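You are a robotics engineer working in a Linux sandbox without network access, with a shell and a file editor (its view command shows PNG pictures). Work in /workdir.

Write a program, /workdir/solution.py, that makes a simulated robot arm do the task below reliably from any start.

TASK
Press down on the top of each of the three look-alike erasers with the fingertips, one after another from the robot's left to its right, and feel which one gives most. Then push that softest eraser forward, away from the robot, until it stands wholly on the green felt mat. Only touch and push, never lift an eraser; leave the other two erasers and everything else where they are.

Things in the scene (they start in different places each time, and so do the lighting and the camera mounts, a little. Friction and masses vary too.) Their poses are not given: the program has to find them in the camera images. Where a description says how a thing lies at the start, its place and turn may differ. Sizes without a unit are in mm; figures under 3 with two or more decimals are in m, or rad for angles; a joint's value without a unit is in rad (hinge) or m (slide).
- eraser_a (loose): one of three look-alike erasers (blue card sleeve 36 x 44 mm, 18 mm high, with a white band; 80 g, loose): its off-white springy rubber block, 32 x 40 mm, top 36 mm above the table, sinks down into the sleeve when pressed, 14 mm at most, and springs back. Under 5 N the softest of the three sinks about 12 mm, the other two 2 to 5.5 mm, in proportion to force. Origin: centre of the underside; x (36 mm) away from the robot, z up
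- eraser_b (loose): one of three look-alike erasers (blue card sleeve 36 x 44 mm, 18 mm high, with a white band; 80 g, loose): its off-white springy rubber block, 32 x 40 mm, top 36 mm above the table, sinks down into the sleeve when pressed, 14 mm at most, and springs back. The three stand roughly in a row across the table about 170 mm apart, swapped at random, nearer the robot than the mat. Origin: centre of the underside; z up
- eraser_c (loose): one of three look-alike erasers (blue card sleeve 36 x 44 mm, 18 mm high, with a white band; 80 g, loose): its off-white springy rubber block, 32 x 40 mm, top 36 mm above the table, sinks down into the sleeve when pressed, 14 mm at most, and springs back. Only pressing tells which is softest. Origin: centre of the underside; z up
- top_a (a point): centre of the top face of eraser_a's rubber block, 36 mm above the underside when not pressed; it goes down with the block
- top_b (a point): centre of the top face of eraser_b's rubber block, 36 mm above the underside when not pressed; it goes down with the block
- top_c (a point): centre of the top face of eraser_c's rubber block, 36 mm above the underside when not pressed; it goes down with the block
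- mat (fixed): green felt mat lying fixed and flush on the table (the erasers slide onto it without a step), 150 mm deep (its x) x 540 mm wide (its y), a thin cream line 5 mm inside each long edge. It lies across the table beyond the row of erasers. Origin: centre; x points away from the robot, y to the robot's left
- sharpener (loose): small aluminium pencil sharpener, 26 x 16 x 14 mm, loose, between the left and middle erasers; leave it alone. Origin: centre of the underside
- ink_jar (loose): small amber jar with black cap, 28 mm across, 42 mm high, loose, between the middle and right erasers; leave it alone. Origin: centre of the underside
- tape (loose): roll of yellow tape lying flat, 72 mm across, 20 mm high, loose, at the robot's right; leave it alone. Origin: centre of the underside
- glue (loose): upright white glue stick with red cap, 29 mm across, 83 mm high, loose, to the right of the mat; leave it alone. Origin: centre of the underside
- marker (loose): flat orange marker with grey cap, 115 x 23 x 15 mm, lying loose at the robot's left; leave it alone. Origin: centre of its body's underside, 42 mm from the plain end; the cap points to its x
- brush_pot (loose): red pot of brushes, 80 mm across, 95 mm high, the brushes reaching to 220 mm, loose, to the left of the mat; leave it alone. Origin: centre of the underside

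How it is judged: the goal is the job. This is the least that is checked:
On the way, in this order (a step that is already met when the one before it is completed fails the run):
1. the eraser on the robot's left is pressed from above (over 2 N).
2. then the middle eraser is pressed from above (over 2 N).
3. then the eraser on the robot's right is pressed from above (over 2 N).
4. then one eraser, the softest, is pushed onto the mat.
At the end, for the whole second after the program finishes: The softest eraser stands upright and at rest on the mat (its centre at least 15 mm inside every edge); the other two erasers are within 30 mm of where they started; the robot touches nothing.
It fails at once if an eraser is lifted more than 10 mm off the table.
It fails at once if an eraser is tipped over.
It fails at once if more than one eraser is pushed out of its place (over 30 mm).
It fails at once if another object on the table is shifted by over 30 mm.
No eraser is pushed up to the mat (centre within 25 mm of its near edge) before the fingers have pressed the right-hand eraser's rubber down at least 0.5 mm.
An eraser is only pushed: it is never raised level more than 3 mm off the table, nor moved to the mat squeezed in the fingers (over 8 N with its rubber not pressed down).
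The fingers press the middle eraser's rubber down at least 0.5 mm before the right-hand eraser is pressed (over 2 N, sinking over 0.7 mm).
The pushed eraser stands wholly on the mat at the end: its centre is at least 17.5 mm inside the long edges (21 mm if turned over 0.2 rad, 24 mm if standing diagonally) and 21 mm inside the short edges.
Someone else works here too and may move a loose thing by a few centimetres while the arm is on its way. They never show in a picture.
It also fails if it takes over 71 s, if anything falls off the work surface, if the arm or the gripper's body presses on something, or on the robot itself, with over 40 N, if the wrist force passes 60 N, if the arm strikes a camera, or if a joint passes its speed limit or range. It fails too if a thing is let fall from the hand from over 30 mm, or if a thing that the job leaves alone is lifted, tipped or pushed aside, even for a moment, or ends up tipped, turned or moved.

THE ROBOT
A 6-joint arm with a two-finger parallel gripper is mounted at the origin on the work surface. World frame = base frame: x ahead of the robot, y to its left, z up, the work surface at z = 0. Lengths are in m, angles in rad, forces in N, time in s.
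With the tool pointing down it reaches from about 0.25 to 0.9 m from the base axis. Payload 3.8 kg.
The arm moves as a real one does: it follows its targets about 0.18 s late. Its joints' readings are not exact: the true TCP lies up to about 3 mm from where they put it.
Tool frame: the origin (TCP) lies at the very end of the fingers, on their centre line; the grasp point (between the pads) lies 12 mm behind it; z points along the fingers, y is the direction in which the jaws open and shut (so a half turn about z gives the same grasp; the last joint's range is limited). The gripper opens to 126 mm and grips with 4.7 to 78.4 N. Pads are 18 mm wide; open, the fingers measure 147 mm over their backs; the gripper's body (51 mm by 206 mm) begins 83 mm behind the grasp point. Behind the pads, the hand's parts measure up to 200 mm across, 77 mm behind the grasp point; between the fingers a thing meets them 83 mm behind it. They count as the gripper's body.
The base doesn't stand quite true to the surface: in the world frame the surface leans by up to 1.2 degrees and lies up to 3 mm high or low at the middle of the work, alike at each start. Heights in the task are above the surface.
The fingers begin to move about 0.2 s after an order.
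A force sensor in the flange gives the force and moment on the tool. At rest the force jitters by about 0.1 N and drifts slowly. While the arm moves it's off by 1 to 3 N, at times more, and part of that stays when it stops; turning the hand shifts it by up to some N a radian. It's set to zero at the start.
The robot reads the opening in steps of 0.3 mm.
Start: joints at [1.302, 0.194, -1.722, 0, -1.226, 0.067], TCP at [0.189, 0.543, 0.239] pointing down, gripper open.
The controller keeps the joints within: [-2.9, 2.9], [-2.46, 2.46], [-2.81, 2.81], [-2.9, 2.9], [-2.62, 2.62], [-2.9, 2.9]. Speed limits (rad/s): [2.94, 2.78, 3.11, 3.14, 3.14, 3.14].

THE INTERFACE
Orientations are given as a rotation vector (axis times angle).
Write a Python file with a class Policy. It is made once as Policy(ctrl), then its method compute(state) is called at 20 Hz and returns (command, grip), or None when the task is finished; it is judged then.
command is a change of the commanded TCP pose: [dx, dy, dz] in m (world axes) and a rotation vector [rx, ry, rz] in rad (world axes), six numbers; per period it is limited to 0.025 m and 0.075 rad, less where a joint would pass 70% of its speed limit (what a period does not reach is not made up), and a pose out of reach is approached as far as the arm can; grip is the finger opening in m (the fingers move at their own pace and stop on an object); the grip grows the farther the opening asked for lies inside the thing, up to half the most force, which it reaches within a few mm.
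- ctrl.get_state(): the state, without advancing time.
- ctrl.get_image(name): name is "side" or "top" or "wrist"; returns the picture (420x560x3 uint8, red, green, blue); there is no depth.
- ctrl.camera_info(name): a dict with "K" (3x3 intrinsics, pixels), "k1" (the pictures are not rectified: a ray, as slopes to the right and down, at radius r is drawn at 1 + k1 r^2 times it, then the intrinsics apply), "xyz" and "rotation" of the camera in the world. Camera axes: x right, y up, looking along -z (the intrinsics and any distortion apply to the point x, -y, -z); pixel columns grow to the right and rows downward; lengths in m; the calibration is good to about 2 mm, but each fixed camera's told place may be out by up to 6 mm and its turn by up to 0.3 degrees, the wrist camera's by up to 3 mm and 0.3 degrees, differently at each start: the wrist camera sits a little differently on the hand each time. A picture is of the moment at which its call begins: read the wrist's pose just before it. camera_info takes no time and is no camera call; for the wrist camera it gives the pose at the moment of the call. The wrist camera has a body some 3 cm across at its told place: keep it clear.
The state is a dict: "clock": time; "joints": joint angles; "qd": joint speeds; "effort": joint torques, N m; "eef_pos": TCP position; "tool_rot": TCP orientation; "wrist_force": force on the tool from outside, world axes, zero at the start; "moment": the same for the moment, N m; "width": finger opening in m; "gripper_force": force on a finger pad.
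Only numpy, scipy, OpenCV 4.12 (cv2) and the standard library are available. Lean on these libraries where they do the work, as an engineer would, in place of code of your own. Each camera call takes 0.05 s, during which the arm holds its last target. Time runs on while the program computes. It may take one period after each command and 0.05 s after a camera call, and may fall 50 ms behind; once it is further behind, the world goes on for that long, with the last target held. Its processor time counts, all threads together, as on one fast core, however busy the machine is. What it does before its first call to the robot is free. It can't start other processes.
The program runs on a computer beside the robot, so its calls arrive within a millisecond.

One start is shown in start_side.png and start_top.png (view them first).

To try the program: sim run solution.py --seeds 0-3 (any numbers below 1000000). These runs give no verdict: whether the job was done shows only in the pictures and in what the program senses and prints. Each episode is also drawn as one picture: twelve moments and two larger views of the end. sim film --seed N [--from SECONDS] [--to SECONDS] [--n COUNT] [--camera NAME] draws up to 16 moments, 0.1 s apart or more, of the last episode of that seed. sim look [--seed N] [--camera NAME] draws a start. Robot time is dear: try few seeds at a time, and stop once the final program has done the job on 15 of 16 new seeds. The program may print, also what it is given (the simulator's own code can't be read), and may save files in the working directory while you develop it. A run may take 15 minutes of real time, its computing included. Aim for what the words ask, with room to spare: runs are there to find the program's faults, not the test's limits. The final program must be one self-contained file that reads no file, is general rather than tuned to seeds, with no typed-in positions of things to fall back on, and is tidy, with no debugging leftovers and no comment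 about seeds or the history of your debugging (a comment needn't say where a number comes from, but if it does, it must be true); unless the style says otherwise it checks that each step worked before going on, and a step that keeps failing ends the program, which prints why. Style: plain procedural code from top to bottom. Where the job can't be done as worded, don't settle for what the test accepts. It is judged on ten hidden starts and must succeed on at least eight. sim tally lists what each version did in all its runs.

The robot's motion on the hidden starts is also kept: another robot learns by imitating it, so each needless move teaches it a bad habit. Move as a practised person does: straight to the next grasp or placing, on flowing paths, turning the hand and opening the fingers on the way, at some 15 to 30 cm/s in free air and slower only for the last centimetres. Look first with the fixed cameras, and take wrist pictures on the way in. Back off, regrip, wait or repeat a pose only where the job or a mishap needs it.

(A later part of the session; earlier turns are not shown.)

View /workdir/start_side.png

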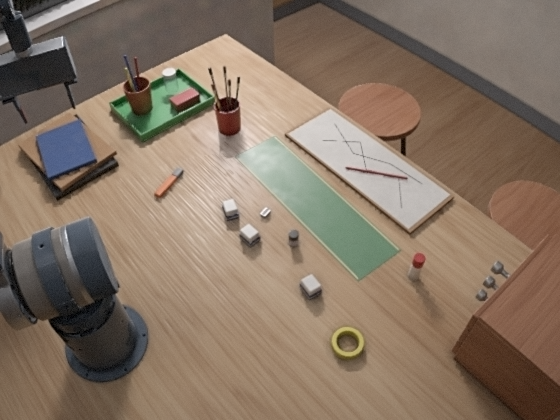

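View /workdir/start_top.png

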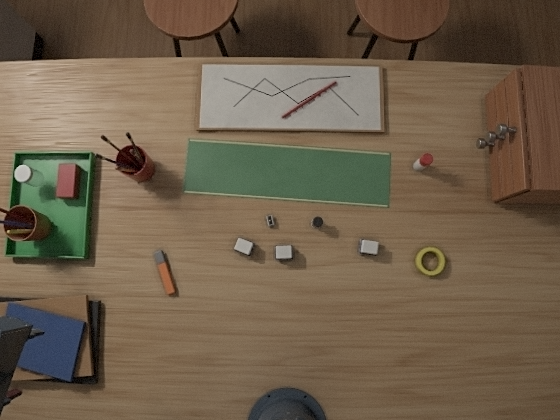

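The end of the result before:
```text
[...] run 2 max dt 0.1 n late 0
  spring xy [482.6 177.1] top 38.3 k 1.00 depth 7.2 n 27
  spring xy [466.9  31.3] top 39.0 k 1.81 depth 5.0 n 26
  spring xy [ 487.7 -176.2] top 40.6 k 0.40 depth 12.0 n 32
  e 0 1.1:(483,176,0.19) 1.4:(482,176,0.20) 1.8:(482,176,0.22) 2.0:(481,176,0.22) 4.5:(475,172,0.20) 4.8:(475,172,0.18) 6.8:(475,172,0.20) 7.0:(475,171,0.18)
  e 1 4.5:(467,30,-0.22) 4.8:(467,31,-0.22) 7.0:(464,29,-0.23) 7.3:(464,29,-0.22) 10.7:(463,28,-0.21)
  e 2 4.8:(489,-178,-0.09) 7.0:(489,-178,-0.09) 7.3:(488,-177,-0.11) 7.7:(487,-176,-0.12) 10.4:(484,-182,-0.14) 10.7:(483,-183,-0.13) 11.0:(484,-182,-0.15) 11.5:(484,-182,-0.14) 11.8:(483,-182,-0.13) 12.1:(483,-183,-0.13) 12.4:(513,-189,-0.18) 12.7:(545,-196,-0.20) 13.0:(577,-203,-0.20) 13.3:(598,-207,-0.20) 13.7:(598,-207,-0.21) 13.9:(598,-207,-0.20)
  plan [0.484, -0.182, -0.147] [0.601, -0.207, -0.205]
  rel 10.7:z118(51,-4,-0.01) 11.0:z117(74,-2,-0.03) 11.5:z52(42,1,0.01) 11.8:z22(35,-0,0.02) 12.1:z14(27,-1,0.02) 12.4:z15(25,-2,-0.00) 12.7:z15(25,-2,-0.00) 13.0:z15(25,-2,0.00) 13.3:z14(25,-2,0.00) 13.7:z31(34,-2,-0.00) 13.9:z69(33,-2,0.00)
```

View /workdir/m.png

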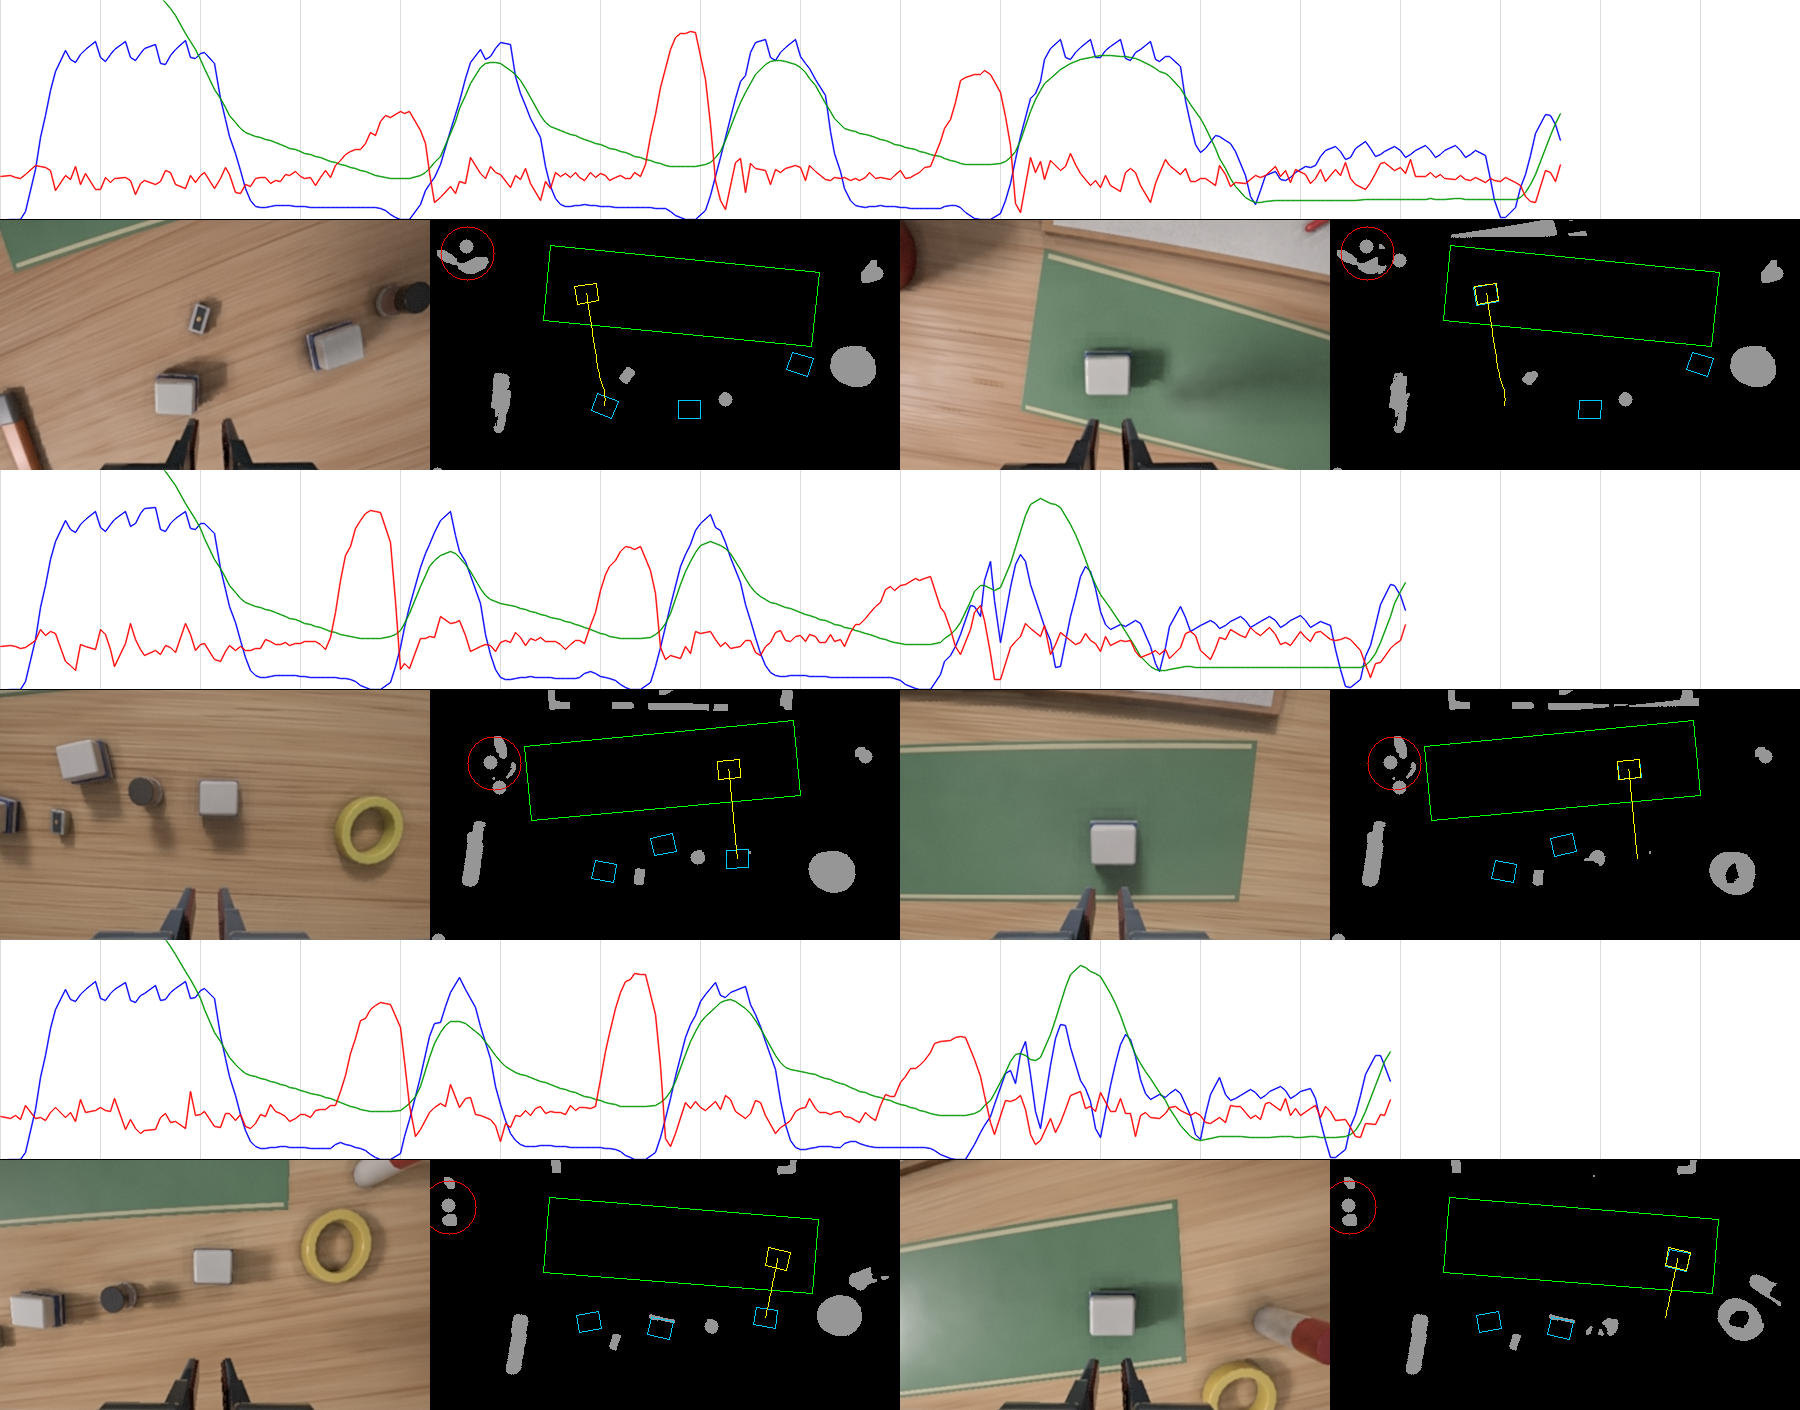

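```bash
cd /workdir; python3 - <<'E'
import pickle,numpy as np
np.set_printoptions(precision=1,suppress=True,linewidth=170)
for k,a,b in ((0,5.9,7.05),(1,3.6,4.6),(0,9.1,10)):
  L=pickle.load(open(f'd/r{k}.pkl','rb')); q0=None
  for s,t in L['log']:
    if a<s['clock']<b:
        if q0 is None:q0=s['joints']
        print(f"{s['clock']:.2f}",t[:3]*1000,s['eef_pos']*1000,s['wrist_force'],(s['joints']-q0)*1000,s['effort'][[1,2,4]],round(s['width']*1000,1))
  print()
E
```

```text
5.95 [497.6  22.2  31. ] [499.3  23.   37.1] [-6.1  0.5  2.3] [0. 0. 0. 0. 0. 0.] [-4.8  7.2  2.6] 2.0
6.00 [497.6  22.2  31. ] [499.1  23.   36.1] [-6.3 -0.3  3.8] [ 0.   1.7 -0.7 -0.   2.2 -0. ] [-4.1  6.4  2.5] 2.0
6.05 [497.6  22.2  31. ] [499.1  23.   35.1] [-4.8 -0.1  4.9] [ 0.   3.4 -1.1 -0.   4.4 -0. ] [-3.8  5.5  2.4] 2.0
6.10 [497.6  22.2  31. ] [499.1  23.   34.2] [-4.6  0.2  5.4] [ 0.   4.9 -1.5 -0.   6.3 -0. ] [-6.1  5.   2.2] 2.0
6.15 [497.6  22.2  31. ] [499.   23.   33.4] [-4.8  0.3  5.8] [ 0.   6.2 -1.8 -0.   7.6 -0. ] [-7.3  4.9  2.2] 2.0
6.20 [497.6  22.2  32.7] [498.9  23.   33. ] [-5.   0.5  6.4] [ 0.   7.  -1.9 -0.   8.4  0. ] [-6.7  4.7  2.2] 2.0
6.25 [497.6  22.2  35.2] [498.9  23.   32.8] [-5.2  0.4  6.8] [ 0.   7.4 -2.  -0.   8.9 -0. ] [-6.2  4.5  2.3] 2.0
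6.30 [497.6  22.2  37.7] [498.9  23.   32.8] [-5.3  0.2  6.7] [ 0.   7.4 -2.  -0.   8.9 -0. ] [-13.6   5.1   1.8] 2.0
6.35 [497.6  22.2  41.5] [498.9  23.   32.8] [-5.4  0.1  6.6] [ 0.   7.4 -2.  -0.   8.9 -0. ] [-31.4   6.4   0.5] 2.0
6.40 [497.6  22.2  49.2] [498.9  23.   32.8] [-5.4  0.2  6.8] [-0.   7.4 -2.  -0.   8.9 -0. ] [-54.1   8.1  -1.6] 2.0
6.50 [497.6  22.1  56.1] [498.2  22.9  33.7] [-4.4 -0.2  5.1] [ 0.   5.5 -2.  -0.   5.2 -0. ] [-69.5  12.4  -3.6] 2.0
6.55 [497.2  20.3  64.4] [497.1  22.7  35.2] [-4.1  1.1  3.6] [-0.   2.4 -2.  -0.  -0.3 -0. ] [-82.7  16.5  -3.9] 2.0
6.60 [496.   14.6  72.9] [495.1  22.5  37.9] [-5.   0.2 -0.1] [  0.   -3.2  -2.2   0.  -10.1  -0. ] [-94.6  23.7  -3.6] 2.0
6.65 [492.4  -1.4  83.2] [492.8  22.2  42.4] [-6.1  0.4 -0.9] [ -0.  -12.2  -2.3   0.  -23.7  -0. ] [-97.4  32.   -3.2] 2.0
6.70 [488.4 -20.3  88.8] [491.5  21.4  48.9] [-7.7 -0.7 -0.7] [ -1.4 -24.7  -1.4   0.  -38.7  -0. ] [-95.5  33.4  -3.1] 2.0
6.80 [485.6 -33.3  90.7] [492.2  13.4  66.8] [-6.1  1.1 -0.9] [-17.6 -57.7   2.8   0.  -69.7 -16.6] [-53.8  25.9  -2.9] 2.0
6.85 [482.7 -46.5  91.5] [492.7   6.6  75.1] [-5.8  2.1 -0.1] [-31.6 -73.7   3.9   0.  -81.9 -29.1] [-49.5  22.7  -3. ] 2.0
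6.90 [479.9 -59.7  91.1] [492.4  -2.8  81.9] [-6.   1.  -0.5] [-50.5 -87.6   3.8   0.  -91.9 -45.7] [-44.6  16.4  -2.7] 2.0
6.95 [475.6 -79.2  88.4] [492.2 -14.1  87.5] [-7.6  1.2  1. ] [-73.6 -99.1   3.8   0.  -99.4 -64.9] [-40.5   8.3  -2.7] 2.0
7.00 [471.4 -97.1  82.7] [491.8 -26.7  91.7] [-5.6  0.3  0.9] [ -99.1 -107.9    3.5    0.  -104.1  -85.8] [-37.8   3.4  -2.8] 2.0

3.65 [431.5 142.1  25. ] [431.9 142.9  30.6] [ 5.3 -5.   2.2] [0. 0. 0. 0. 0. 0.] [-0.4  6.3  2.9] 2.0
3.70 [431.5 142.1  25. ] [431.9 142.9  29.6] [ 5.4 -5.   2.9] [-0.   1.9 -0.3  0.   2.3 -0. ] [-0.3  6.2  3. ] 2.0
3.75 [431.5 142.1  25. ] [431.9 142.9  28.6] [ 5.4 -4.9  2.7] [-0.   3.9 -0.7 -0.   4.6  0. ] [-0.7  6.   3. ] 2.0
3.80 [431.5 142.1  25. ] [431.9 142.9  27.6] [ 5.9 -5.5  3.7] [-0.   5.7 -1.  -0.   6.7  0. ] [-3.7  6.   2.8] 2.0
3.85 [431.5 142.1  25. ] [431.9 142.9  26.9] [ 6.1 -5.6  4.1] [-0.   7.2 -1.2 -0.   8.3 -0. ] [-5.3  5.9  2.7] 2.0
3.90 [431.5 142.1  26.7] [431.9 142.9  26.5] [ 6.2 -5.6  4. ] [-0.   8.  -1.3 -0.   9.2 -0. ] [-4.9  5.6  2.7] 2.0
3.95 [431.5 142.1  29.2] [431.9 142.9  26.3] [ 5.9 -5.2  4.2] [-0.   8.4 -1.3 -0.   9.6 -0. ] [-4.3  5.5  2.7] 2.0
4.00 [431.5 142.1  31.7] [431.9 142.9  26.3] [ 5.6 -5.2  4.4] [-0.   8.4 -1.3 -0.   9.6  0. ] [-13.5   5.9   2.2] 2.0
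4.05 [431.5 142.1  35.5] [431.9 142.9  26.3] [ 5.8 -5.3  4.3] [-0.   8.4 -1.3 -0.   9.6  0. ] [-34.8   7.1   0.6] 2.0
4.10 [431.5 142.1  39.2] [431.9 142.9  26.3] [ 5.8 -5.3  4.4] [-0.   8.4 -1.3 -0.   9.6  0. ] [-63.4   9.   -2.2] 2.0
4.20 [431.5 142.1  43.5] [430.5 142.3  28.2] [ 6.3 -3.9  3.1] [-0.   4.1 -1.3  0.   1.8  0. ] [-69.3  14.2  -3.1] 2.0
4.25 [431.5 142.1  49.5] [429.7 141.9  30.4] [ 6.9 -4.3  2.2] [ 0.  -0.7 -1.4  0.  -4.5  0. ] [-68.   17.8  -3.3] 2.0
4.30 [431.5 142.   57.2] [429.  141.6  33.1] [ 6.7 -4.1  0.2] [  0.   -6.6  -1.4   0.  -11.4  -0. ] [-69.9  22.8  -3.3] 2.0
4.35 [431.2 136.5  71.6] [428.  141.2  36.3] [ 5.7 -4.8 -1.8] [ -0.  -13.9  -1.4   0.  -20.   -0. ] [-74.8  29.6  -3.3] 2.0
4.40 [430.5 121.7  84. ] [427.1 140.8  40.6] [ 4.8 -4.2 -1.4] [ -0.  -22.8  -0.7   0.  -31.3   0. ] [-83.6  33.2  -3.3] 2.0
4.50 [429.9 109.4  89.5] [427.5 139.7  54.8] [ 5.5 -4.3 -0.7] [ -2.8 -49.6   5.1   0.  -63.2  -0.3] [-64.2  27.   -2.8] 2.0
4.55 [429.3  96.5  93.3] [428.8 137.9  63. ] [ 6.6 -1.8 -1.2] [ -7.4 -65.4   7.9   0.  -78.3  -1. ] [-77.8  22.1  -3.6] 2.0

9.15 [ 465.9 -119.6   31.7] [ 466.3 -119.    28.7] [-6.2 -1.3  4.6] [0. 0. 0. 0. 0. 0.] [-5.5  5.5  2.7] 2.0
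9.20 [ 465.9 -119.6   34.2] [ 466.3 -119.    28.7] [-6.2 -1.3  4.5] [ 0. -0. -0. -0.  0.  0.] [-15.5   5.9   2.1] 2.0
9.25 [ 465.9 -119.6   38. ] [ 466.3 -119.    28.7] [-6.  -1.2  4.6] [ 0. -0. -0. -0.  0.  0.] [-35.5   7.2   0.5] 2.0
9.30 [ 465.9 -119.6   41.7] [ 466.3 -119.    28.7] [-6.1 -1.3  4.7] [ 0. -0. -0. -0.  0. -0.] [-62.9   9.1  -2.1] 2.0
9.40 [ 465.9 -119.6   46. ] [ 464.5 -118.7   30.5] [-6.5  1.2  2.6] [ 0.  -3.7 -0.1  0.  -7.8 -0. ] [-72.5  14.4  -2.9] 13.9
9.45 [ 465.9 -119.6   52. ] [ 463.8 -118.5   32.6] [-5.7  0.6  2.3] [  0.   -8.1  -0.1   0.  -13.5  -0. ] [-71.4  17.9  -3.1] 16.4
9.50 [ 464.9 -119.6   59.5] [ 463.1 -118.4   35.3] [-5.3  0.1  1.1] [  0.  -13.7  -0.1   0.  -19.8   0. ] [-72.9  22.9  -3.4] 17.5
9.55 [ 451.  -120.4   65.5] [ 462.2 -118.3   38.6] [-5.4  0.7 -0. ] [  0.  -20.6  -0.1   0.  -28.    0. ] [-77.4  29.6  -3.4] 17.7
9.60 [ 436.6 -121.1   64.3] [ 461.1 -118.1   42.9] [-6.5  0.8 -0.6] [  0.  -29.2   0.4   0.  -38.8  -0.2] [-89.2  29.9  -3.1] 18.0
9.70 [ 430.2 -121.5   61.1] [ 461.  -118.7   56.3] [-5.   0.2  1.2] [ -1.3 -57.5   0.2   0.  -59.5 -12. ] [-73.2  -2.8  -2.8] 18.0
9.75 [ 427.8 -121.6   56.2] [ 460.1 -119.5   62.8] [-4.7  0.3  2.3] [ -3.3 -75.   -4.5   0.  -64.5 -21.9] [-66.1 -15.4  -2.9] 18.0
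9.80 [ 427.7 -121.6   63.6] [ 455.6 -120.3   66.5] [-4.4 -0.7  2.8] [ -6.5 -92.4 -16.3   0.  -65.2 -35. ] [-42.9 -11.9  -2.3] 18.0
9.85 [ 427.1 -121.6   72.7] [ 446.9 -120.5   66.7] [-5.6 -0.5  1.7] [ -10.3 -107.1  -33.4    0.   -65.3  -47.7] [-17.    2.5   0.8] 18.0
9.90 [ 425.6 -121.6   83.5] [ 436.9 -120.2   64.6] [-7.6 -0.  -0.5] [ -13.7 -117.   -50.8    0.   -65.3  -57.4] [-38.9  20.2   1.6] 18.0
9.95 [ 419.7 -121.6  102.8] [ 429.9 -120.    63.3] [-7.8 -0.1 -2.3] [ -16.2 -124.5  -63.1    0.1  -65.4  -63.9] [-72.6  28.7  -1.9] 18.0
```

```bash
cd /workdir; cat > exp_tail.py <<'E'

def job(arm):
    scene = survey(arm.ctrl)
    for eraser in scene.erasers[:2]:
      for lean, speed in ((0,.03),(.002,.05),(.004,.05),(.006,.05),(.003,.03),(.005,.03)):
        yield from press(arm, scene, eraser)
        before = eraser.pose.copy(); p0 = arm.state['eef_pos'].copy(); start = arm.target.copy()
        out = start[:2]/np.linalg.norm(start[:2]); top = scene.ground+RUBBER_TOP
        tr=[]
        def rec():
            d=arm.state['eef_pos']-p0; tr.append((d[:2]@out, arm.state['eef_pos'][2]-top))
        a=np.r_[start[:2]+lean*out, start[2]+.003, start[3]]
        b=np.r_[a[:2], top+.004, start[3]]; c=np.r_[a[:2], .10, start[3]]
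        route=np.vstack([leg(start,a,.06),leg(a,b,speed),leg(b,c,.2)]); route[-1,4]=.03
        yield from follow(arm, scene, lambda: route, rec)
        glance(arm, scene)
        t=np.array(tr)*1000; k=np.argmax(t[:,1]>0)
        print('   lean',lean,'speed',speed,'radial',t[:k+2,0].round(1).tolist(),'moved',((eraser.pose-before)*1000).round(1))
E
python3 - <<'E'
s=open('/workdir/solution.py').read()
open('/workdir/exp.py','w').write(s+open('/workdir/exp_tail.py').read())
E
sim run exp.py --seeds 0
```

```text
seed 0: ran (50.45 s)
  peaks (forces smoothed over 0.04 s; joint_speed as a share of its limit): {'wrist_N': 10.41, 'joint_speed': 0.21}
  printed:
    left eraser: gives 15.4 mm under 5 N
       lean 0 speed 0.03 radial [0.0, 0.0, 0.0, 0.0, 0.0, -0.7, -1.5, -2.0, -2.3, -2.6, -3.4, -3.5, -3.1, -2.7] moved [0. 0. 0.]
    left eraser: gives 12.5 mm under 5 N
       lean 0.002 speed 0.05 radial [0.0, -0.0, -0.0, -0.0, -0.0, -2.8, -3.4, -3.3, -2.3, -1.1, -0.2] moved [0. 0. 0.]
    left eraser: gives 13.4 mm under 5 N
       lean 0.004 speed 0.05 radial [0.0, -0.0, -0.0, -0.0, -0.1, -0.7, -0.7, -0.5, 0.0, 0.9, 1.9, 2.4] moved [0. 0. 0.]
    left eraser: gives 16.2 mm under 5 N
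       lean 0.006 speed 0.05 radial [0.0, -0.0, -0.0, -0.1, -0.3, 0.6, 1.4, 2.0, 2.4, 2.9, 4.1, 4.6] moved [0. 0. 0.]
    left eraser: gives 11.9 mm under 5 N
       lean 0.003 speed 0.03 radial [0.0, -0.0, -0.0, -0.0, -0.0, -1.1, -1.5, -1.5, -1.1, -0.4, 1.1, 1.8, 2.0] moved [0. 0. 0.]
    left eraser: gives 12.2 mm under 5 N
       lean 0.005 speed 0.03 radial [0.0, 0.0, 0.0, -0.0, -0.1, 0.8, 1.5, 2.0, 2.1, 2.2, 2.8, 3.4, 3.8, 4.1] moved [ 3.1  1.2 15.6]
    middle eraser: gives 2.8 mm under 5 N
       lean 0 speed 0.03 radial [0.0, 0.0, 0.0, 0.0, 0.0, -0.1, -0.2, -0.7, -1.5, -3.0, -6.3, -5.5] moved [ -3.6   0.1 -26.7]
    middle eraser: gives 2.8 mm under 5 N
       lean 0.002 speed 0.05 radial [0.0, 0.0, 0.0, 0.0, 0.0, -0.8, -1.6, -2.4, -3.6, -4.2] moved [0. 0. 0.]
    middle eraser: gives 2.6 mm under 5 N
       lean 0.004 speed 0.05 radial [0.0, 0.0, 0.0, -0.0, -0.0, -0.1, -0.2, -0.8, -1.8, -2.9] moved [0. 0. 0.]
    middle eraser: gives 2.9 mm under 5 N
       lean 0.006 speed 0.05 radial [0.0, 0.0, 0.0, -0.0, -0.1, 0.7, 0.8, 0.7, 0.4, -0.8, -0.6] moved [0. 0. 0.]
    middle eraser: gives 2.8 mm under 5 N
       lean 0.003 speed 0.03 radial [0.0, 0.0, 0.0, 0.0, 0.0, -0.2, -0.6, -1.0, -1.4, -2.2, -4.1, -2.8] moved [0. 0. 0.]
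    middle eraser: gives 2.9 mm under 5 N
       lean 0.005 speed 0.03 radial [0.0, 0.0, 0.0, -0.0, -0.1, 0.4, 0.4, 0.4, 0.3, 0.3, -1.3, -1.5] moved [0. 0. 0.]
seed 0 drawn, picture: /workdir/pics/film_7_0.png
1 run
```

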